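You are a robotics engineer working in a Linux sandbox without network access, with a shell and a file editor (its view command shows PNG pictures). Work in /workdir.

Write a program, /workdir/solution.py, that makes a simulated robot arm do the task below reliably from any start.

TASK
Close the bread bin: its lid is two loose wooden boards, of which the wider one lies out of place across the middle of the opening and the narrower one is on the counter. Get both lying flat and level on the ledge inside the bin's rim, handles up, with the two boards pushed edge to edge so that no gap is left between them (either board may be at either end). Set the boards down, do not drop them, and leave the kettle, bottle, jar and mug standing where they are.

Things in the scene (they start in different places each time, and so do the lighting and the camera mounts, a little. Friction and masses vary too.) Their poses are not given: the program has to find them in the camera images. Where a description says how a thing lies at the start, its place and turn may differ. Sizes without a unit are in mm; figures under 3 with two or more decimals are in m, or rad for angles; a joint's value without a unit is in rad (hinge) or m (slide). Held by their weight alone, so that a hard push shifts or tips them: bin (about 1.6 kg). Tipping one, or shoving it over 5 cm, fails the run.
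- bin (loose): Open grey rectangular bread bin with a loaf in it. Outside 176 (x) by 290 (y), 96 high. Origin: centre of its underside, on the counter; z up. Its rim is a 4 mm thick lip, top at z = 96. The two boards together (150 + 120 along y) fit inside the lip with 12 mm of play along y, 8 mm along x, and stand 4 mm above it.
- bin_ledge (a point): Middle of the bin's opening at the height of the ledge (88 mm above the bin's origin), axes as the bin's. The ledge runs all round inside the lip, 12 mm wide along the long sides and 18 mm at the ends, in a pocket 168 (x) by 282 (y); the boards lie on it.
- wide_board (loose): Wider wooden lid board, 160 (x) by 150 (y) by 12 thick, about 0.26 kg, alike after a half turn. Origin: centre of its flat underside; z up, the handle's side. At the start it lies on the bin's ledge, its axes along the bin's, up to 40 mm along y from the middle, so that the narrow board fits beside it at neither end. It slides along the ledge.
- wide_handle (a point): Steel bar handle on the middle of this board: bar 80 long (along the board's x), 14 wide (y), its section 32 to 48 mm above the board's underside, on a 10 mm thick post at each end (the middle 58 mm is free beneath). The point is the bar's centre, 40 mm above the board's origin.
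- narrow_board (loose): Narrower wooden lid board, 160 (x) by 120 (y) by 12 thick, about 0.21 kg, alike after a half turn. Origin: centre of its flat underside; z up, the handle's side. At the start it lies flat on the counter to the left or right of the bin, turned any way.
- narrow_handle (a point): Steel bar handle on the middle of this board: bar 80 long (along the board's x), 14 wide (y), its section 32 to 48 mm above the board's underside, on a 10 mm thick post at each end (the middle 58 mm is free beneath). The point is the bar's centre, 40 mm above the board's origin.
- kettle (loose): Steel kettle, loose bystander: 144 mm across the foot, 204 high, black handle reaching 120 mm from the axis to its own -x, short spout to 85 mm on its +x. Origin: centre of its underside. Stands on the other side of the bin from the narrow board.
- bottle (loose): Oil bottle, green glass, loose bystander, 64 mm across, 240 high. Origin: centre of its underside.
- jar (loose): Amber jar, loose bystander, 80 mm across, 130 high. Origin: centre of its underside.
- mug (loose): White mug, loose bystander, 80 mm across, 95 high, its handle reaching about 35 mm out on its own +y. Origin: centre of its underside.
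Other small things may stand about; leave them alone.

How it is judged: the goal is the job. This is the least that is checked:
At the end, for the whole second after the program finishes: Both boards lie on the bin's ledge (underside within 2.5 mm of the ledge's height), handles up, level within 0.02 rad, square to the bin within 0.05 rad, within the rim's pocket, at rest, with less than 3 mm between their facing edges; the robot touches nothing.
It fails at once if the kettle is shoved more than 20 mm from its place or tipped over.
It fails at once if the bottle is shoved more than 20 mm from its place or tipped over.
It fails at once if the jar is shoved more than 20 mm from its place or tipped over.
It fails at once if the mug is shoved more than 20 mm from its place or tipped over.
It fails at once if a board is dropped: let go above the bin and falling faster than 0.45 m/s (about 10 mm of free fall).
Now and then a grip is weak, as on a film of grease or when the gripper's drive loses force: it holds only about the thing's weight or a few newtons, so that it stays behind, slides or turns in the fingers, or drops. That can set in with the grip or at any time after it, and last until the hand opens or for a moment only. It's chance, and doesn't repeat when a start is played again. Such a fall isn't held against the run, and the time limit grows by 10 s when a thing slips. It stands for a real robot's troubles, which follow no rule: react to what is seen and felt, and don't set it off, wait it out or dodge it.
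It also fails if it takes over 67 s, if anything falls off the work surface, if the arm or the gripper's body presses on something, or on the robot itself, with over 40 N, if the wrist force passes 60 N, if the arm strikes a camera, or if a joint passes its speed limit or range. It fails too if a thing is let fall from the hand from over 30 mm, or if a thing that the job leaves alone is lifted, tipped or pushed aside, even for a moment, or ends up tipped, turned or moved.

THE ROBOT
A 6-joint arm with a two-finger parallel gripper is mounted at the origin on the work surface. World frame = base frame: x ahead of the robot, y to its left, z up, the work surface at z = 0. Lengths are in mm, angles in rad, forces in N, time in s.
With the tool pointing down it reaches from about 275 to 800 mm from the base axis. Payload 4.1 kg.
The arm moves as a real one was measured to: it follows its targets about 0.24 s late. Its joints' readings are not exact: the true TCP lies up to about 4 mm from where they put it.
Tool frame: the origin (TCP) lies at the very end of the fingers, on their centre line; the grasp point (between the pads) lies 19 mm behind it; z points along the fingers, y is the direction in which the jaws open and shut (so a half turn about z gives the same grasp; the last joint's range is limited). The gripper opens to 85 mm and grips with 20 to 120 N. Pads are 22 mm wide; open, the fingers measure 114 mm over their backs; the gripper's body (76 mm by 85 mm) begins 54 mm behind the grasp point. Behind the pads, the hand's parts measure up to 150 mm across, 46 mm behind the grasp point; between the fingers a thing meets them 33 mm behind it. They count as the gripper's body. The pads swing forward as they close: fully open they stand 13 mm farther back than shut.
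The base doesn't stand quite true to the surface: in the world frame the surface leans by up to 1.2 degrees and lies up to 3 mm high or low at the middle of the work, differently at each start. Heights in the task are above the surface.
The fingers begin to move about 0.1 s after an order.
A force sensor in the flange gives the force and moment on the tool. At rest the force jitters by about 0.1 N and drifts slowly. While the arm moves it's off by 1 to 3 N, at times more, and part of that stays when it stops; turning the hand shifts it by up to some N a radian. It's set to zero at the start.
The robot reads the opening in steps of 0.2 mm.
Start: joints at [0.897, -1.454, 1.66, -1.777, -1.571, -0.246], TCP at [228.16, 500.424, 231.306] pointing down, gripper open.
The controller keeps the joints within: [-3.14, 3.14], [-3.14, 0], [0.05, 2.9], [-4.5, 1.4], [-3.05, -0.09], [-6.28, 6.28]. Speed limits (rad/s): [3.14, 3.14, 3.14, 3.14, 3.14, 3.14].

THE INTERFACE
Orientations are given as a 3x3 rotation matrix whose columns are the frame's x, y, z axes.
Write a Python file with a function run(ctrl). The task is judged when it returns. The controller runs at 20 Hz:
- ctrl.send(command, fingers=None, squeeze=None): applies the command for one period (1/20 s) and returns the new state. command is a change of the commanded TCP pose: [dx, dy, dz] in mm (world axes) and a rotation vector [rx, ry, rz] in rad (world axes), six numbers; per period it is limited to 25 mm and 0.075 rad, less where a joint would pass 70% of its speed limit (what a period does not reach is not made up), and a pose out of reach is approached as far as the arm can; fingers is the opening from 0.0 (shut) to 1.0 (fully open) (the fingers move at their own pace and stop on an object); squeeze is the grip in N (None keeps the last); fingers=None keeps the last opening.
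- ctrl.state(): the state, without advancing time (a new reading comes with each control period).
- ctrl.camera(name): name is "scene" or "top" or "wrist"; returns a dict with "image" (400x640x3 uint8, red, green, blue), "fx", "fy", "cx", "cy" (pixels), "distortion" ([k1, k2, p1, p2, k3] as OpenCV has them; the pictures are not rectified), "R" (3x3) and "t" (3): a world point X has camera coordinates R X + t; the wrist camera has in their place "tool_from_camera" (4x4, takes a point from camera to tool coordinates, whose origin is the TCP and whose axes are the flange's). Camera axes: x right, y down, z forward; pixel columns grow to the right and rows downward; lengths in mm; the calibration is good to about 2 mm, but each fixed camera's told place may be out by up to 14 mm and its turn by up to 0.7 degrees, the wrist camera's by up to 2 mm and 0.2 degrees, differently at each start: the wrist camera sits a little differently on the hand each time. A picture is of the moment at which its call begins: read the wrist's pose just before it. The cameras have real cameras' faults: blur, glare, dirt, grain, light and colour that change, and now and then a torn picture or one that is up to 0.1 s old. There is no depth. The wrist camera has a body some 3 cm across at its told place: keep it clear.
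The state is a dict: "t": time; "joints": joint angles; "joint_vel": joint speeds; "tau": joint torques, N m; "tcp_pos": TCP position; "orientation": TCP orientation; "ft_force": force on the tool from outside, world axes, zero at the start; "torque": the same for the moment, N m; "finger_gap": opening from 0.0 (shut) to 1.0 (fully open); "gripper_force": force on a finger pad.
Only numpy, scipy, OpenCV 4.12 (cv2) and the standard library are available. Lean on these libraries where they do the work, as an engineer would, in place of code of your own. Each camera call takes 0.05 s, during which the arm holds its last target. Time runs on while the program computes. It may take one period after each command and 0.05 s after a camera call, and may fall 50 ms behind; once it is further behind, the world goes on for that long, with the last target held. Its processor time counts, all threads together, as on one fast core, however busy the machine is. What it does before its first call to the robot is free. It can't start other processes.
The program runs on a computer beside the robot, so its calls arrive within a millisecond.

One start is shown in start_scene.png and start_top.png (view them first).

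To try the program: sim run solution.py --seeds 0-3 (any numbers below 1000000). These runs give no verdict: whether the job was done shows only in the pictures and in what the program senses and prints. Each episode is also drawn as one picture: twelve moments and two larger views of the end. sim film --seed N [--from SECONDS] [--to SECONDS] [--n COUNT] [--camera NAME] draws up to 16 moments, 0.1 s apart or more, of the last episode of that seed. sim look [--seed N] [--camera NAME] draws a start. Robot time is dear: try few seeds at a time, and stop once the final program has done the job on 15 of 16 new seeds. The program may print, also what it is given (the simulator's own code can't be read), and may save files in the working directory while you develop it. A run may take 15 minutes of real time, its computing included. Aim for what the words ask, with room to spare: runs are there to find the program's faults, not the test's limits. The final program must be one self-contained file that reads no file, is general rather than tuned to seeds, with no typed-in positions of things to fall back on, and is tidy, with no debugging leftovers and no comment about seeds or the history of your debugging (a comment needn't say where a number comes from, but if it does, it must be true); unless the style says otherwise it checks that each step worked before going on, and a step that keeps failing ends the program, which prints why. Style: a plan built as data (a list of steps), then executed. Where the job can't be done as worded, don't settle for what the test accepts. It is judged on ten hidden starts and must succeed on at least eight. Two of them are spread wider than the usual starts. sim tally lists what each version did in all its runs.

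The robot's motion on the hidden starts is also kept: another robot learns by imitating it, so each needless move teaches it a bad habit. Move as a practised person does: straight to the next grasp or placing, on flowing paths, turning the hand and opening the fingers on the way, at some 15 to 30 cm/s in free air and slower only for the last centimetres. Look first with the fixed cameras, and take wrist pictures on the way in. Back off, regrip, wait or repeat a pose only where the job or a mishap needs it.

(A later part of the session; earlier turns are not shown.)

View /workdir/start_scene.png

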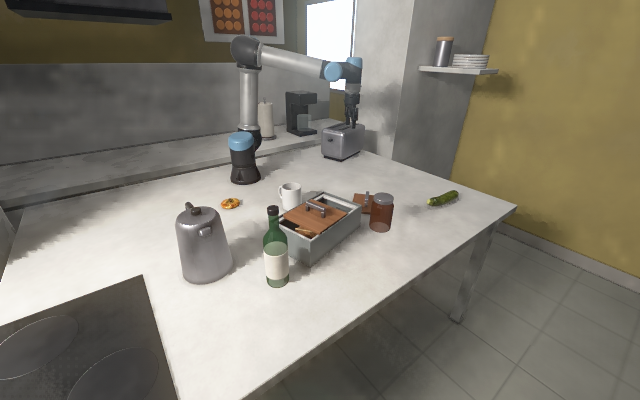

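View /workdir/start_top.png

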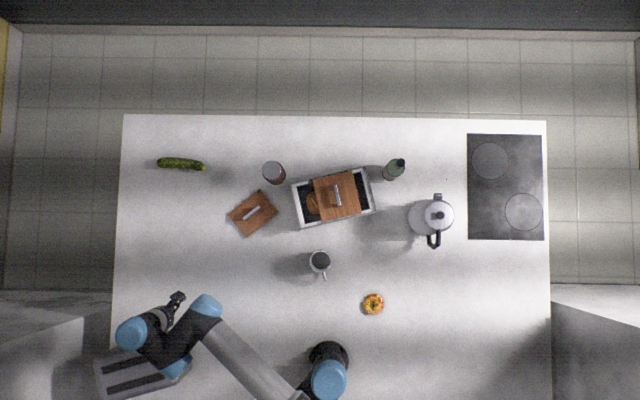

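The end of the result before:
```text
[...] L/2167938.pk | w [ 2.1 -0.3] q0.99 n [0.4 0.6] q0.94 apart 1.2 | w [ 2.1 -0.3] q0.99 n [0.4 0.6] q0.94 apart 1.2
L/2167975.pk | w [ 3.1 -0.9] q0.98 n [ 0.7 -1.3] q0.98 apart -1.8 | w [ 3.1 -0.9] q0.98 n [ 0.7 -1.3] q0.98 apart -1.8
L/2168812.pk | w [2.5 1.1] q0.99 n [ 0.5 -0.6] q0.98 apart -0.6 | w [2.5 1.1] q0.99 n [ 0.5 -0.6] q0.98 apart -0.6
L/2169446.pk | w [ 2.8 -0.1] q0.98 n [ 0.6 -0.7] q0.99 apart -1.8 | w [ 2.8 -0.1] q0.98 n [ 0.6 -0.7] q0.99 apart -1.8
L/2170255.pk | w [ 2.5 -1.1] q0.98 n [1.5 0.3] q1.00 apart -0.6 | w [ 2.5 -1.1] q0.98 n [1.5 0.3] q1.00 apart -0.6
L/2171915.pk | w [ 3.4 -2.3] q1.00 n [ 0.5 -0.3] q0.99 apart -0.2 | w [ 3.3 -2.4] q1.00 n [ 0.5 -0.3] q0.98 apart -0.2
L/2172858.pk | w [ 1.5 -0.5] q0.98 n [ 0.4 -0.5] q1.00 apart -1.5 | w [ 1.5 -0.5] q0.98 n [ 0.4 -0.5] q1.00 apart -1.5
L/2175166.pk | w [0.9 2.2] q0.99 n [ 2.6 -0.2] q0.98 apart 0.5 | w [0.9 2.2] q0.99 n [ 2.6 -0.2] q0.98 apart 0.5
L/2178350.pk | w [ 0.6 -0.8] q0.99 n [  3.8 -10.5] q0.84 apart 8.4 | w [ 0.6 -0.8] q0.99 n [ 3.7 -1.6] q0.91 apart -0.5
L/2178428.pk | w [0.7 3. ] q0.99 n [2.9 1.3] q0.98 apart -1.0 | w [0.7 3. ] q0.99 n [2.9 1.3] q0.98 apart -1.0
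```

```bash
cd /workdir && cat solution.py wrap.py inj_loose.py > dev.py; sim run dev.py --seeds 26; awk 'length>120{print FILENAME": "FNR}' solution.py; python3 - <<'E'
import ast,re
s=open('/workdir/solution.py').read();t=ast.parse(s)
names=set()
for n in ast.walk(t):
    if isinstance(n,(ast.FunctionDef,ast.ClassDef)):names.add(n.name)
    if isinstance(n,ast.Name) and isinstance(n.ctx,ast.Store):names.add(n.id)
    if isinstance(n,ast.alias):names.add(n.asname or n.name)
    if isinstance(n,ast.arg):names.add(n.arg)
print([n for n in names if len(re.findall(r'\b'+n+r'\b',s))<2])
E
```

```text
seed 26: ran (18.47 s, 0.17 s of it while the program computed)
  peaks (forces smoothed over 0.04 s; joint_speed as a share of its limit): {'wrist_N': 4.77, 'joint_speed': 0.19}
  printed:
    0.00 survey() w[1.1, 4.3, 88.0] y-0.006 t0.000 n[14.0, 395.9, 0.0] y0.547 t0.000
    3.72 reach('wide',) w[1.0, 4.5, 88.0] y-0.008 t0.000 n[22.5, 395.5, 0.6] y0.527 t0.000
    4.07 grip('wide',) w[0.9, 4.6, 88.0] y-0.009 t0.000 n[23.9, 395.5, 0.6] y0.527 t0.000
    LOOSE at [ 1. -2. 90.]
    6.22 put_in_place('wide',) w[0.0, -62.9, 88.0] y0.000 t0.000 n[23.9, 395.5, 0.6] y0.527 t0.000 LAND 0.5 hold [-1.5  0.  15.4]
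    6.42 release('wide',) w[1.0, -62.9, 88.0] y0.000 t0.000 n[24.8, 395.5, 0.6] y0.527 t0.000
    9.87 reach('narrow',) w[1.0, -62.9, 88.0] y0.000 t0.000 n[19.1, 400.5, -3.6] y0.554 t0.000
    10.22 grip('narrow',) w[1.0, -62.9, 88.0] y0.000 t0.000 n[18.4, 400.1, -4.0] y0.554 t0.000
    LOOSE at [-1. 77. 92.]
    14.62 put_in_place('narrow',) w[1.0, -62.9, 88.0] y0.000 t0.000 n[-0.0, 76.5, 88.0] y0.000 t0.000 LAND 0.7 hold [-0.9  0.  15.8]
    15.42 push_together() w[1.0, -64.3, 88.0] y0.000 t0.000 n[-0.0, 70.7, 88.0] y0.000 t0.000
    15.42 press_home() w[1.0, -64.3, 88.0] y0.000 t0.000 n[-0.0, 70.7, 88.0] y0.000 t0.000 LAND 0.3 hold [-0.9  0.  15.8]
    15.62 release('narrow',) w[1.0, -64.3, 88.0] y0.000 t0.000 n[-0.0, 70.7, 88.0] y0.000 t0.000
    17.12 inspect() w[1.0, -64.3, 88.0] y-0.005 t0.000 n[-0.2, 69.7, 88.0] y-0.001 t0.000 seam 0.0
    The lid is shut.
    log 2179746
seed 26 drawn, picture: /workdir/pics/film_55_26.png
1 run
['run']
```

```bash
cd /workdir && md5sum solution.py && sim run solution.py --seeds 100-103
```

```text
6d29cbbbfc613a6f2818271ba77af5ef  solution.py
seed 100: ran (17.47 s, 0.17 s of it while the program computed)
  peaks (forces smoothed over 0.04 s; joint_speed as a share of its limit): {'wrist_N': 13.12, 'joint_speed': 0.19}
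  printed:
    The lid is shut.
seed 101: ran (16.14 s, 0.19 s of it while the program computed)
  peaks (forces smoothed over 0.04 s; joint_speed as a share of its limit): {'wrist_N': 16.88, 'joint_speed': 0.2}
  printed:
    The lid is shut.
seed 102: ran (17.13 s, 0.18 s of it while the program computed)
  peaks (forces smoothed over 0.04 s; joint_speed as a share of its limit): {'wrist_N': 16.05, 'joint_speed': 0.21}
  printed:
    The lid is shut.
seed 103: ran (17.57 s, 0.27 s of it while the program computed)
  peaks (forces smoothed over 0.04 s; joint_speed as a share of its limit): {'wrist_N': 15.17, 'joint_speed': 0.23}
  printed:
    The lid is shut.
seed 100 drawn, picture: /workdir/pics/film_59_100.png
seed 101 drawn, picture: /workdir/pics/film_59_101.png
seed 102 drawn, picture: /workdir/pics/film_59_102.png
seed 103 drawn, picture: /workdir/pics/film_59_103.png
4 run
```

```bash
cd /workdir && cat > ends.py <<'E'
import sys,cv2,glob,numpy as np
I=[cv2.imread(sorted(glob.glob(f'pics/film_*_{s}.png'))[-1])[675:] for s in sys.argv[1:]]
cv2.imwrite('m.png',np.vstack(I))
E
python3 ends.py 100 101 102 103
```

View /workdir/m.png

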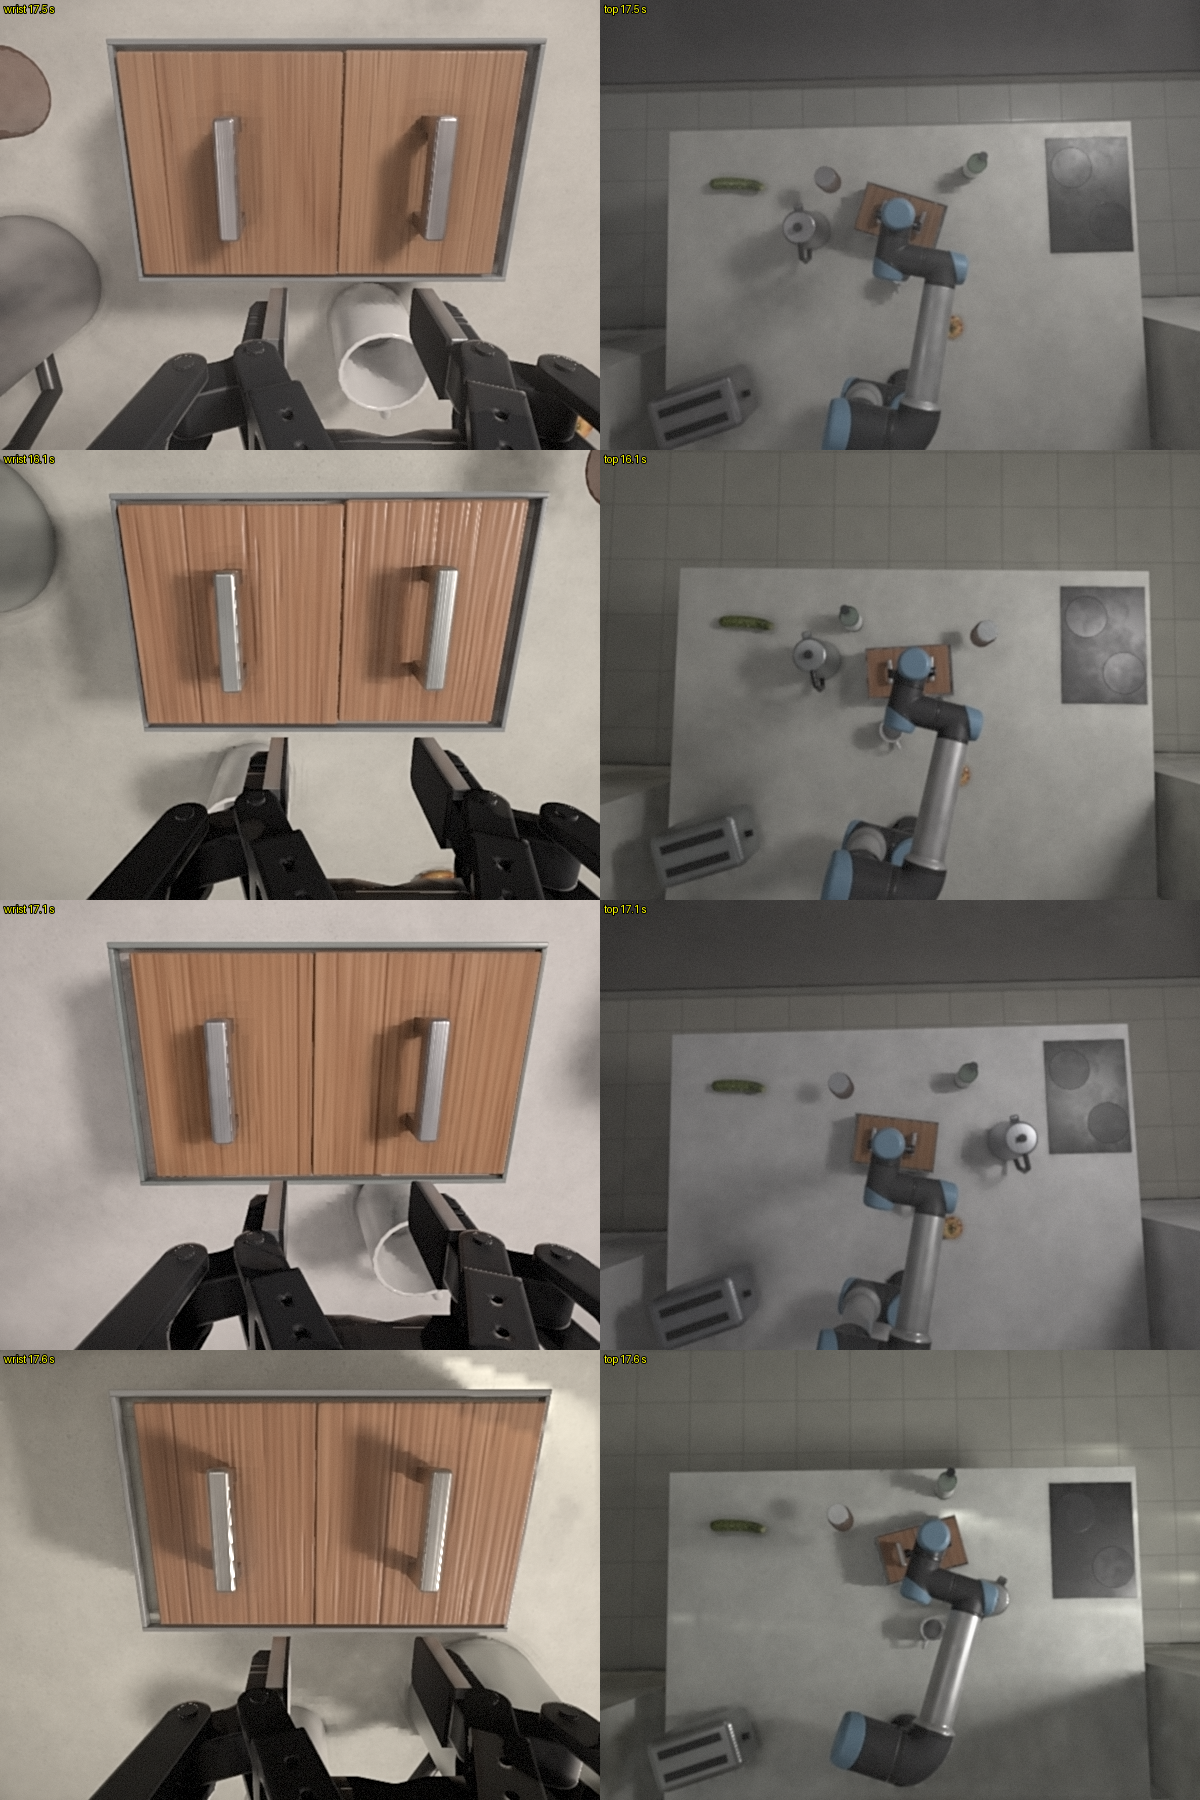

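```bash
cd /workdir && sim run solution.py --seeds 104-107 && python3 ends.py 104 105 106 107
```

View /workdir/m.png

```text
seed 104: ran (16.46 s, 0.16 s of it while the program computed)
  peaks (forces smoothed over 0.04 s; joint_speed as a share of its limit): {'wrist_N': 12.17, 'joint_speed': 0.19}
  printed:
    The lid is shut.
seed 105: ran (16.67 s, 0.22 s of it while the program computed)
  peaks (forces smoothed over 0.04 s; joint_speed as a share of its limit): {'wrist_N': 15.13, 'joint_speed': 0.47}
  printed:
    The lid is shut.
seed 106: ran (17.04 s, 0.19 s of it while the program computed)
  peaks (forces smoothed over 0.04 s; joint_speed as a share of its limit): {'wrist_N': 15.56, 'joint_speed': 0.19}
  printed:
    The lid is shut.
seed 107: ran (17.67 s, 0.28 s of it while the program computed)
  peaks (forces smoothed over 0.04 s; joint_speed as a share of its limit): {'wrist_N': 18.2, 'joint_speed': 0.2}
  printed:
    The lid is shut.
seed 104 drawn, picture: /workdir/pics/film_63_104.png
seed 105 drawn, picture: /workdir/pics/film_63_105.png
seed 106 drawn, picture: /workdir/pics/film_63_106.png
seed 107 drawn, picture: /workdir/pics/film_63_107.png
4 run
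```

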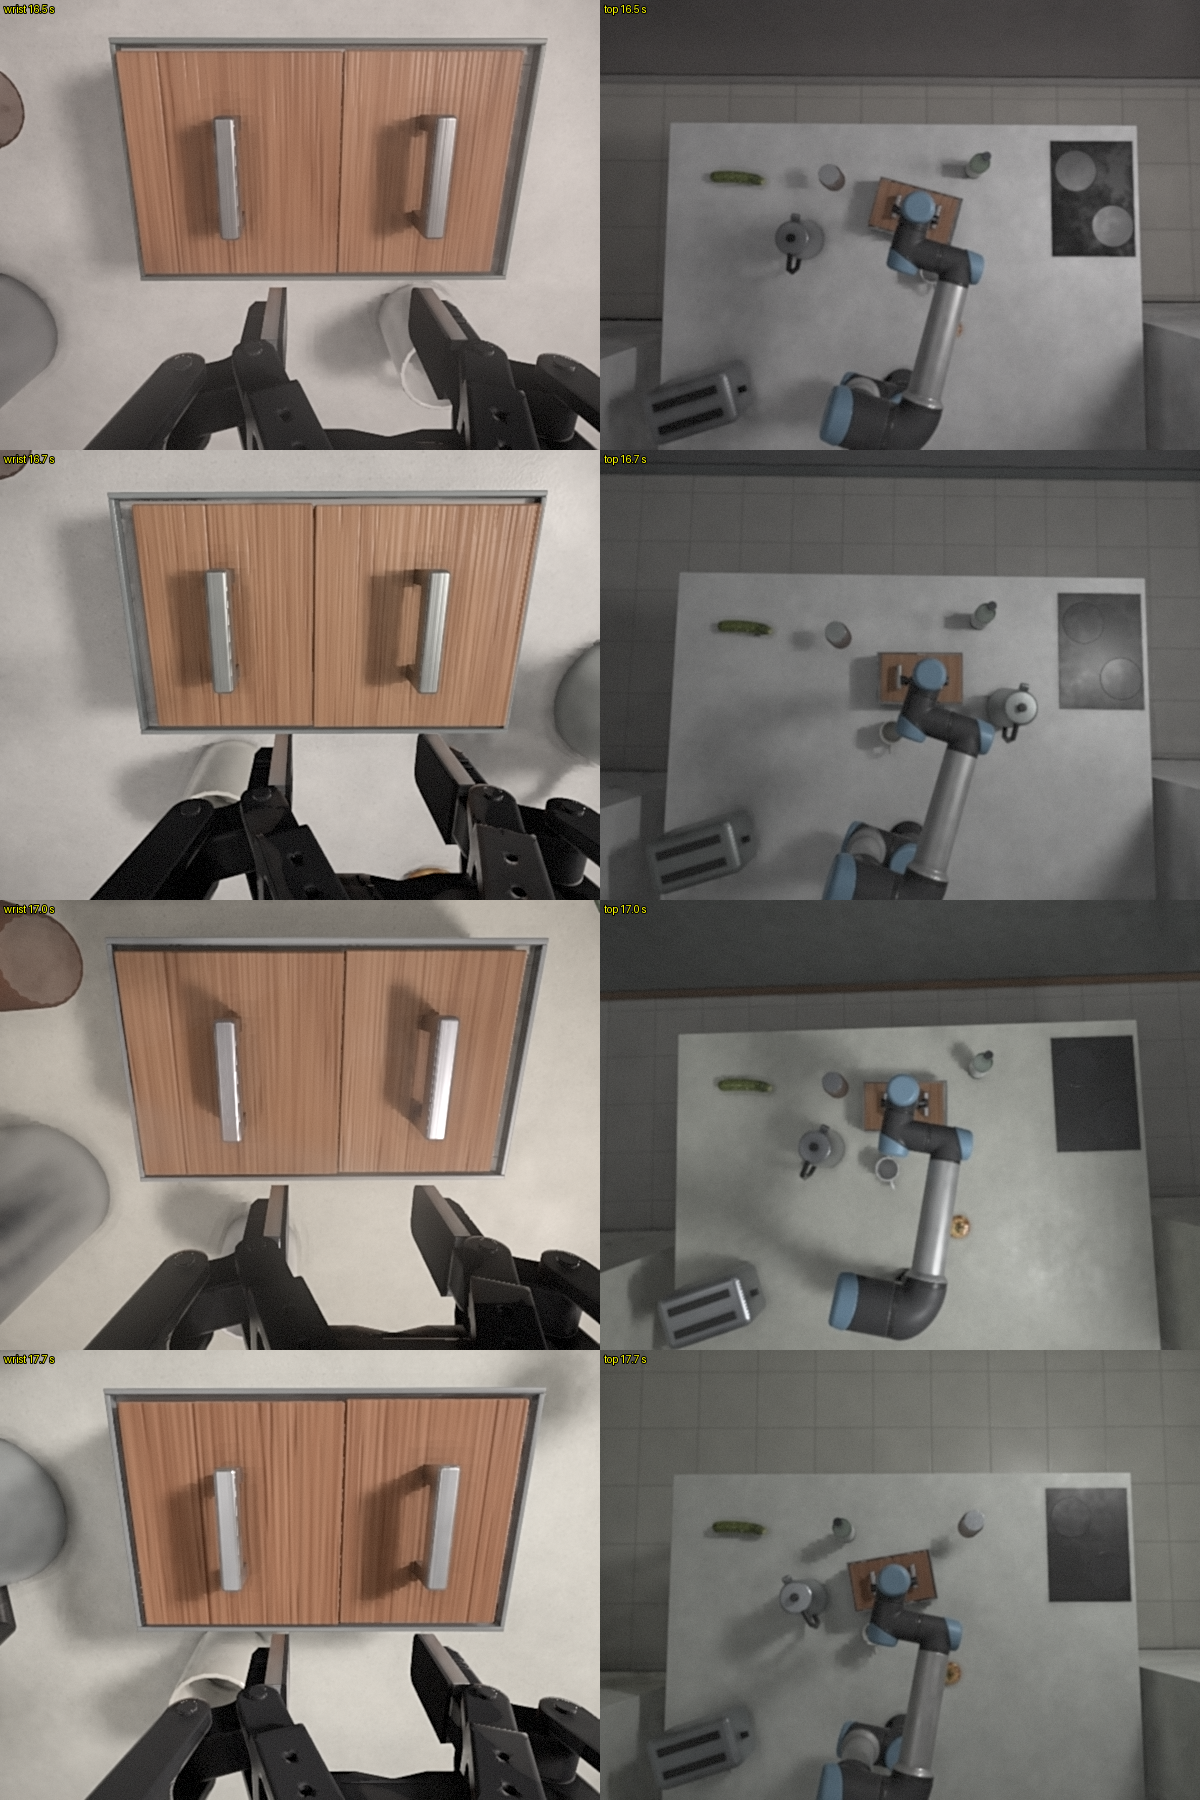

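```bash
cd /workdir && sim run solution.py --seeds 108-111 && python3 ends.py 108 109 110 111
```

View /workdir/m.png

```text
seed 108: ran (17.57 s, 0.17 s of it while the program computed)
  peaks (forces smoothed over 0.04 s; joint_speed as a share of its limit): {'wrist_N': 16.64, 'joint_speed': 0.21}
  printed:
    9.2 s, put_in_place: the grip on the narrow board gives way
    The lid is shut.
seed 109: ran (16.77 s, 0.17 s of it while the program computed)
  peaks (forces smoothed over 0.04 s; joint_speed as a share of its limit): {'wrist_N': 13.03, 'joint_speed': 0.21}
  printed:
    The lid is shut.
seed 110: ran (17.49 s, 0.09 s of it while the program computed)
  peaks (forces smoothed over 0.04 s; joint_speed as a share of its limit): {'wrist_N': 16.14, 'joint_speed': 0.18}
  printed:
    The lid is shut.
seed 111: ran (18.54 s, 0.19 s of it while the program computed)
  peaks (forces smoothed over 0.04 s; joint_speed as a share of its limit): {'wrist_N': 14.96, 'joint_speed': 0.19}
  printed:
    The lid is shut.
seed 108 drawn, picture: /workdir/pics/film_67_108.png
seed 109 drawn, picture: /workdir/pics/film_67_109.png
seed 110 drawn, picture: /workdir/pics/film_67_110.png
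seed 111 drawn, picture: /workdir/pics/film_67_111.png
4 run
```

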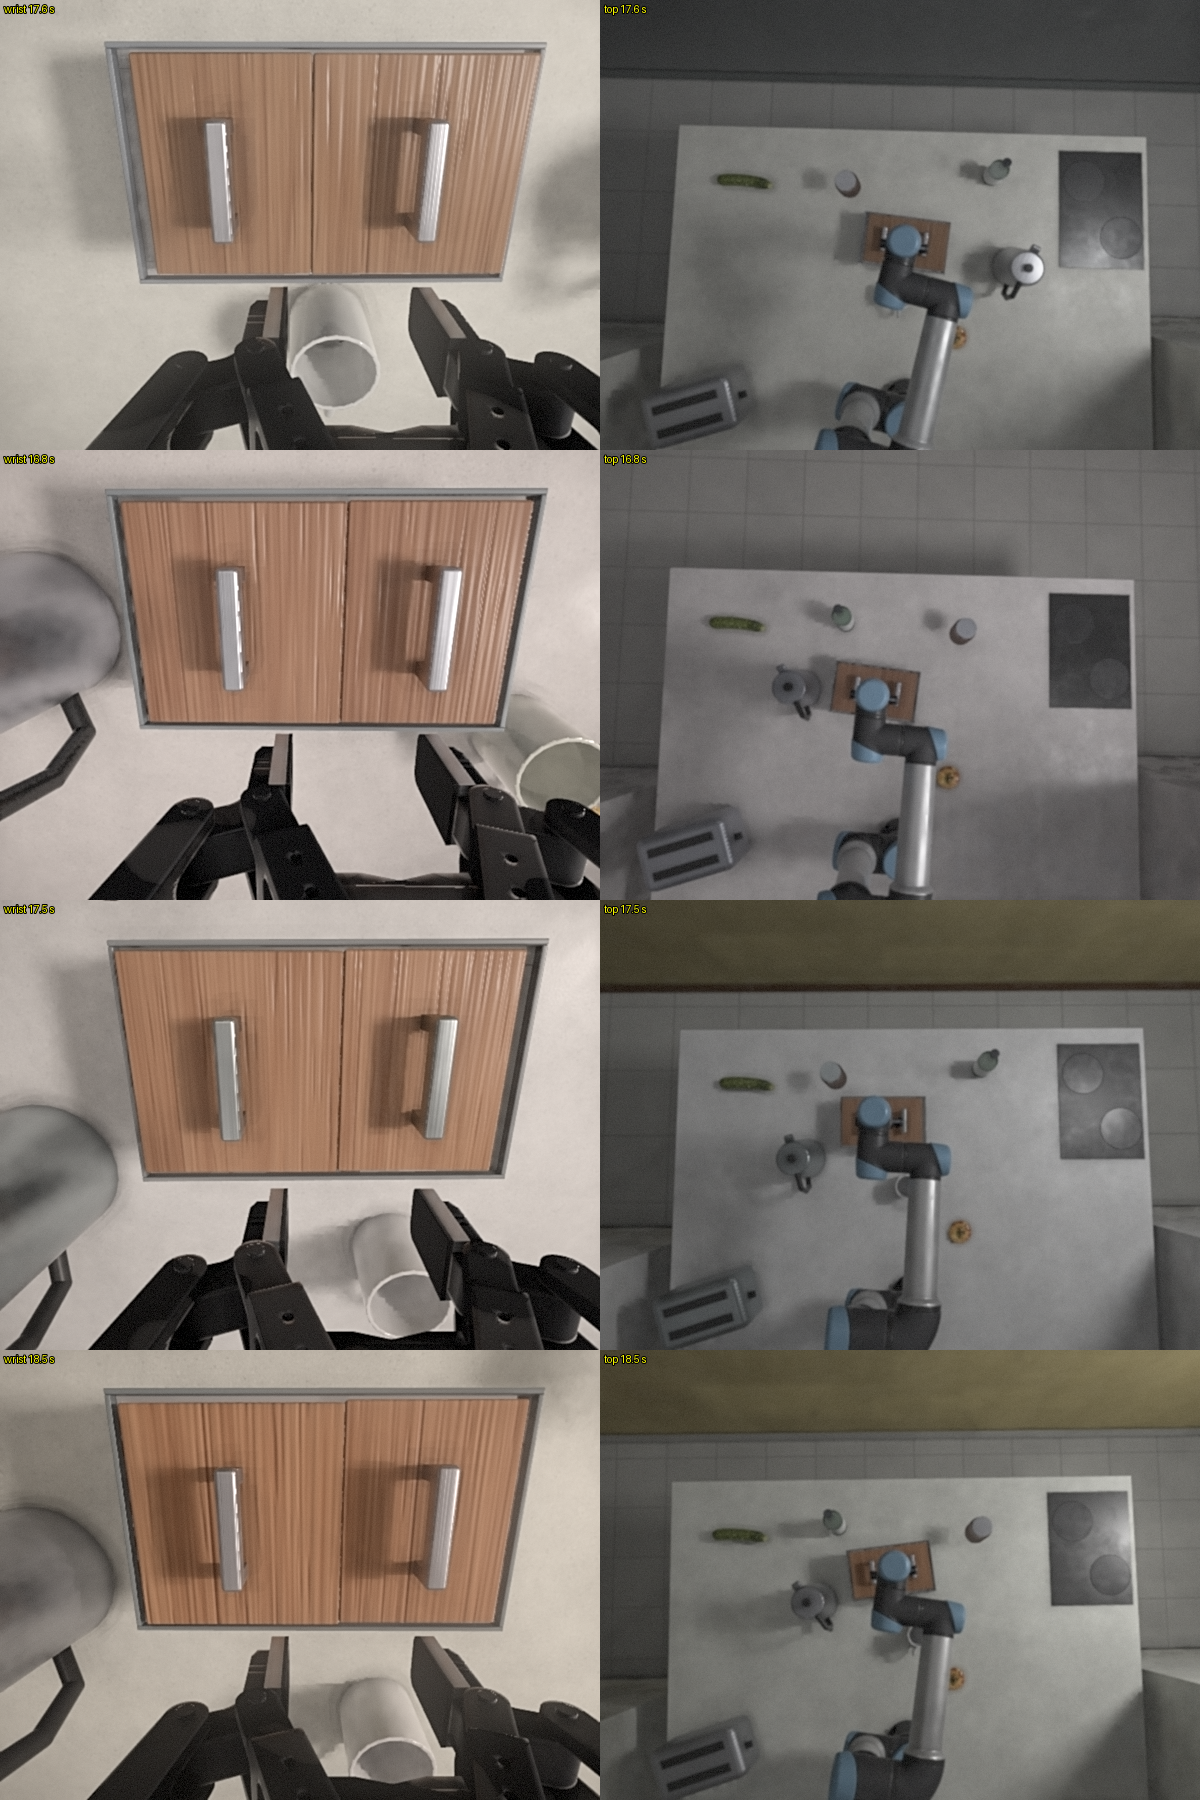

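```bash
cd /workdir && sim run solution.py --seeds 112-115 && python3 ends.py 112 113 114 115; sim film --seed 109 --from 0 --to 9 --n 12 --camera top
```

View /workdir/m.png

```text
seed 112: ran (17.5 s, 0.15 s of it while the program computed)
  peaks (forces smoothed over 0.04 s; joint_speed as a share of its limit): {'wrist_N': 11.73, 'joint_speed': 0.2}
  printed:
    The lid is shut.
seed 113: ran (17.44 s, 0.14 s of it while the program computed)
  peaks (forces smoothed over 0.04 s; joint_speed as a share of its limit): {'wrist_N': 14.68, 'joint_speed': 0.21}
  printed:
    The lid is shut.
seed 114: ran (18.62 s, 0.17 s of it while the program computed)
  peaks (forces smoothed over 0.04 s; joint_speed as a share of its limit): {'wrist_N': 18.67, 'joint_speed': 0.23}
  printed:
    The lid is shut.
seed 115: ran (19.72 s, 0.17 s of it while the program computed)
  peaks (forces smoothed over 0.04 s; joint_speed as a share of its limit): {'wrist_N': 12.09, 'joint_speed': 0.3}
  printed:
    10.4 s, put_in_place: the grip on the narrow board gives way
    The lid is shut.
seed 112 drawn, picture: /workdir/pics/film_71_112.png
seed 113 drawn, picture: /workdir/pics/film_71_113.png
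seed 114 drawn, picture: /workdir/pics/film_71_114.png
seed 115 drawn, picture: /workdir/pics/film_71_115.png
4 run
picture: /workdir/pics/part_0_109.png
```

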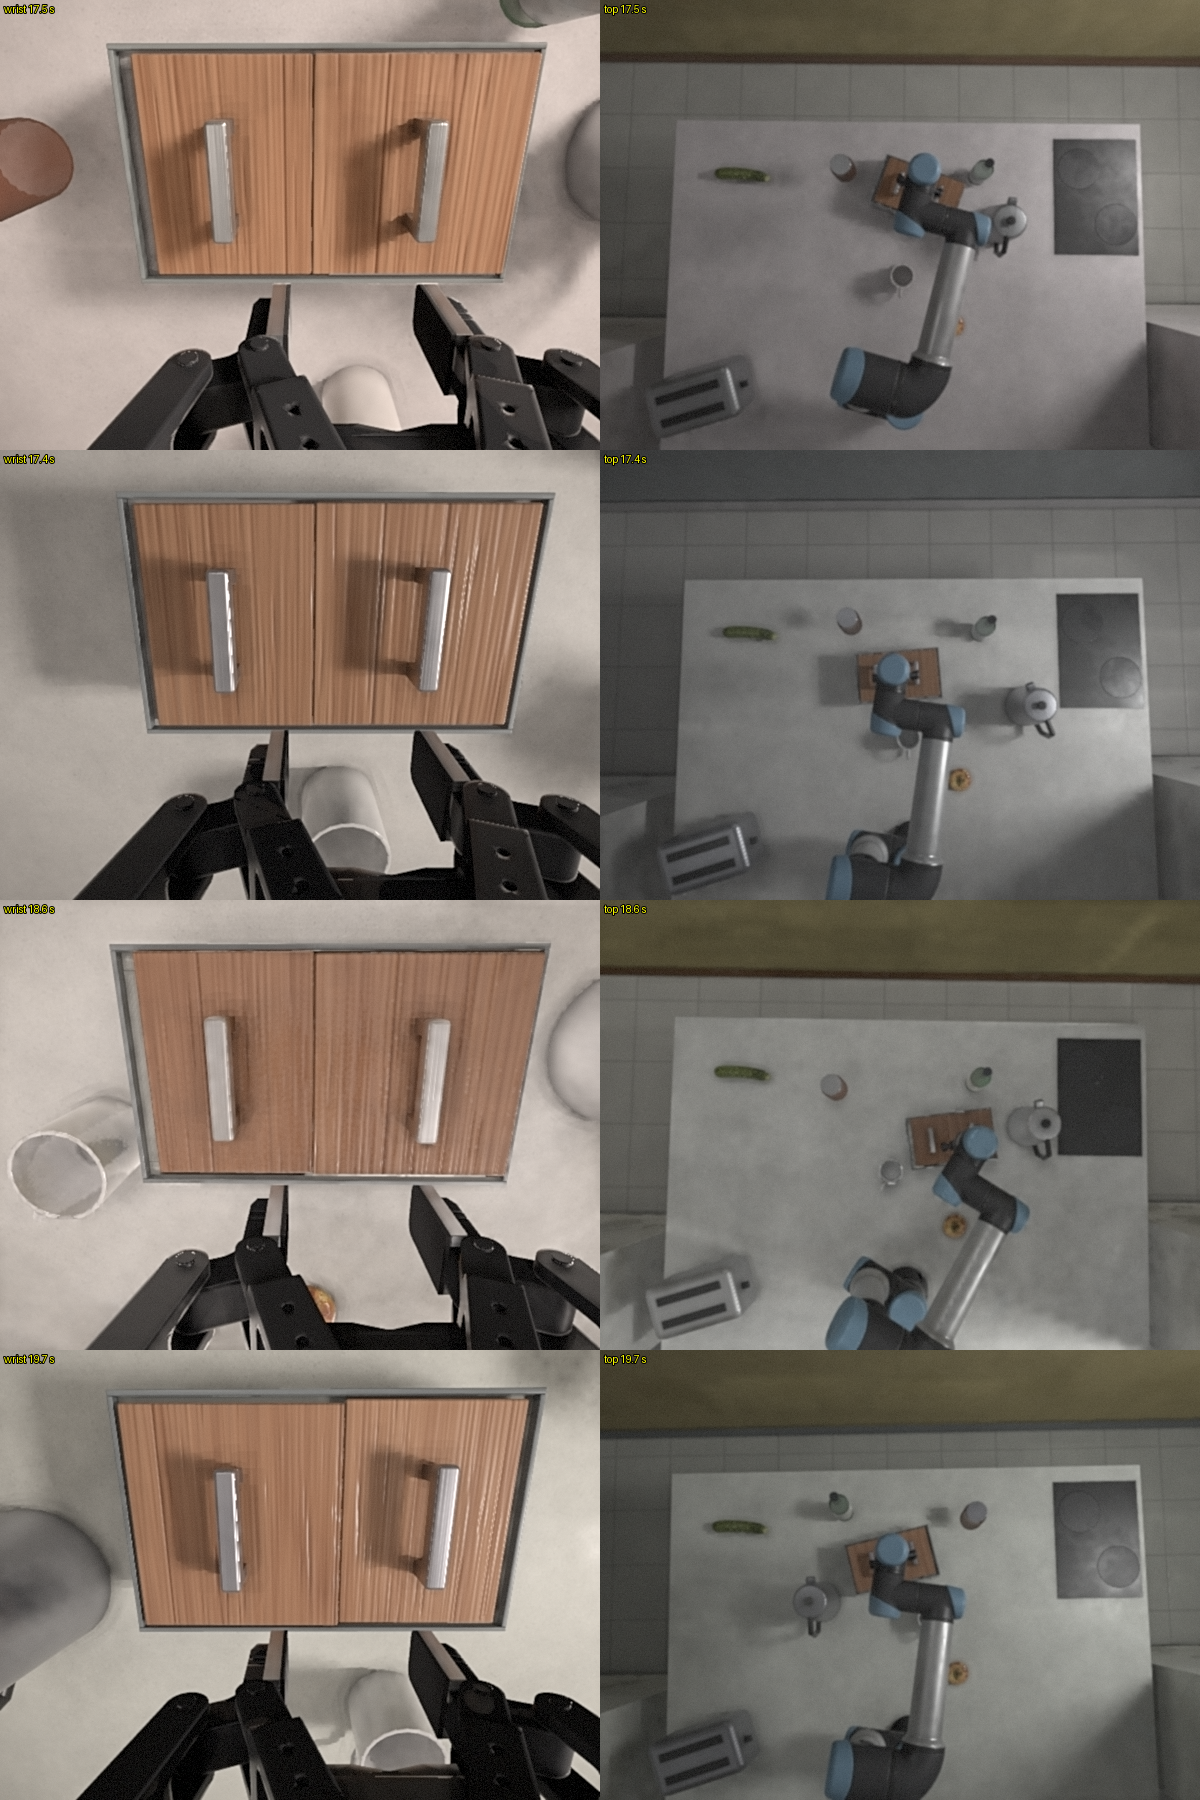

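View /workdir/pics/part_0_109.png

```bash
cd /workdir && md5sum solution.py; sim tally; grep -nE "seed|open\(|pickle|print\(" solution.py
```

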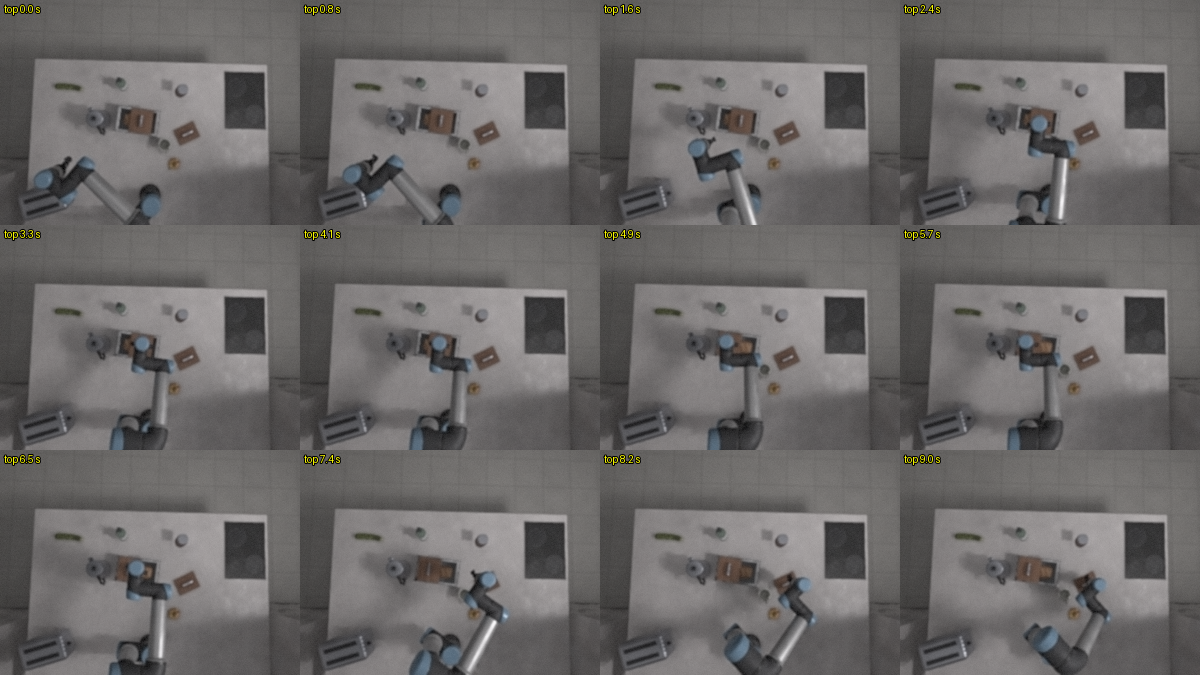

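```text
6d29cbbbfc613a6f2818271ba77af5ef  solution.py
versions 1-3: 20 runs
version 4, dev.py: 3 runs, on seeds 0-2; peak wrist force 21 N, highest fall 0 mm, largest shift of a thing to be left alone 0 mm
version 5, dev.py: 4 runs, on seeds 0-3; peak wrist force 28 N, highest fall 0 mm, largest shift of a thing to be left alone 0 mm
version 6, dev.py: 6 runs, on seeds 0,4-8; peak wrist force 20 N, highest fall 3 mm, largest shift of a thing to be left alone 0 mm
version 7, dev.py: 2 runs, on seeds 6,9; peak wrist force 18 N, highest fall 0 mm, largest shift of a thing to be left alone 0 mm
version 8, dev.py: 6 runs, on seeds 10-15; peak wrist force 19 N, highest fall 0 mm, largest shift of a thing to be left alone 0 mm
version 9, dev.py: 4 runs, on seeds 16-19; peak wrist force 22 N, highest fall 110 mm, largest shift of a thing to be left alone 0 mm
version 10, dev.py: 4 runs, on seeds 20-23; peak wrist force 25 N, highest fall 36 mm, largest shift of a thing to be left alone 0 mm
version 11, dev.py: 2 runs, on seeds 20-21; peak wrist force 52 N, highest fall 26 mm, largest shift of a thing to be left alone 0 mm
version 12, dev.py: 1 runs, on seeds 20; peak wrist force 13 N, highest fall 17 mm, largest shift of a thing to be left alone 0 mm
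version 13, dev.py: 2 runs, on seeds 24-25; peak wrist force 15 N, highest fall 1 mm, largest shift of a thing to be left alone 0 mm
version 14, dev.py: 1 runs, on seeds 26; peak wrist force 5 N, highest fall 0 mm, largest shift of a thing to be left alone 0 mm
version 15, solution.py as it stands: 16 runs, on seeds 100-115; peak wrist force 19 N, highest fall 0 mm, largest shift of a thing to be left alone 0 mm
1082:            print(f"{job.robot.state['t']:.1f} s, {name}: {mishap}")
1084:                print(f"Giving up: {name} has failed {failures[name]} times.")
1088:    print("The lid is shut.")
```

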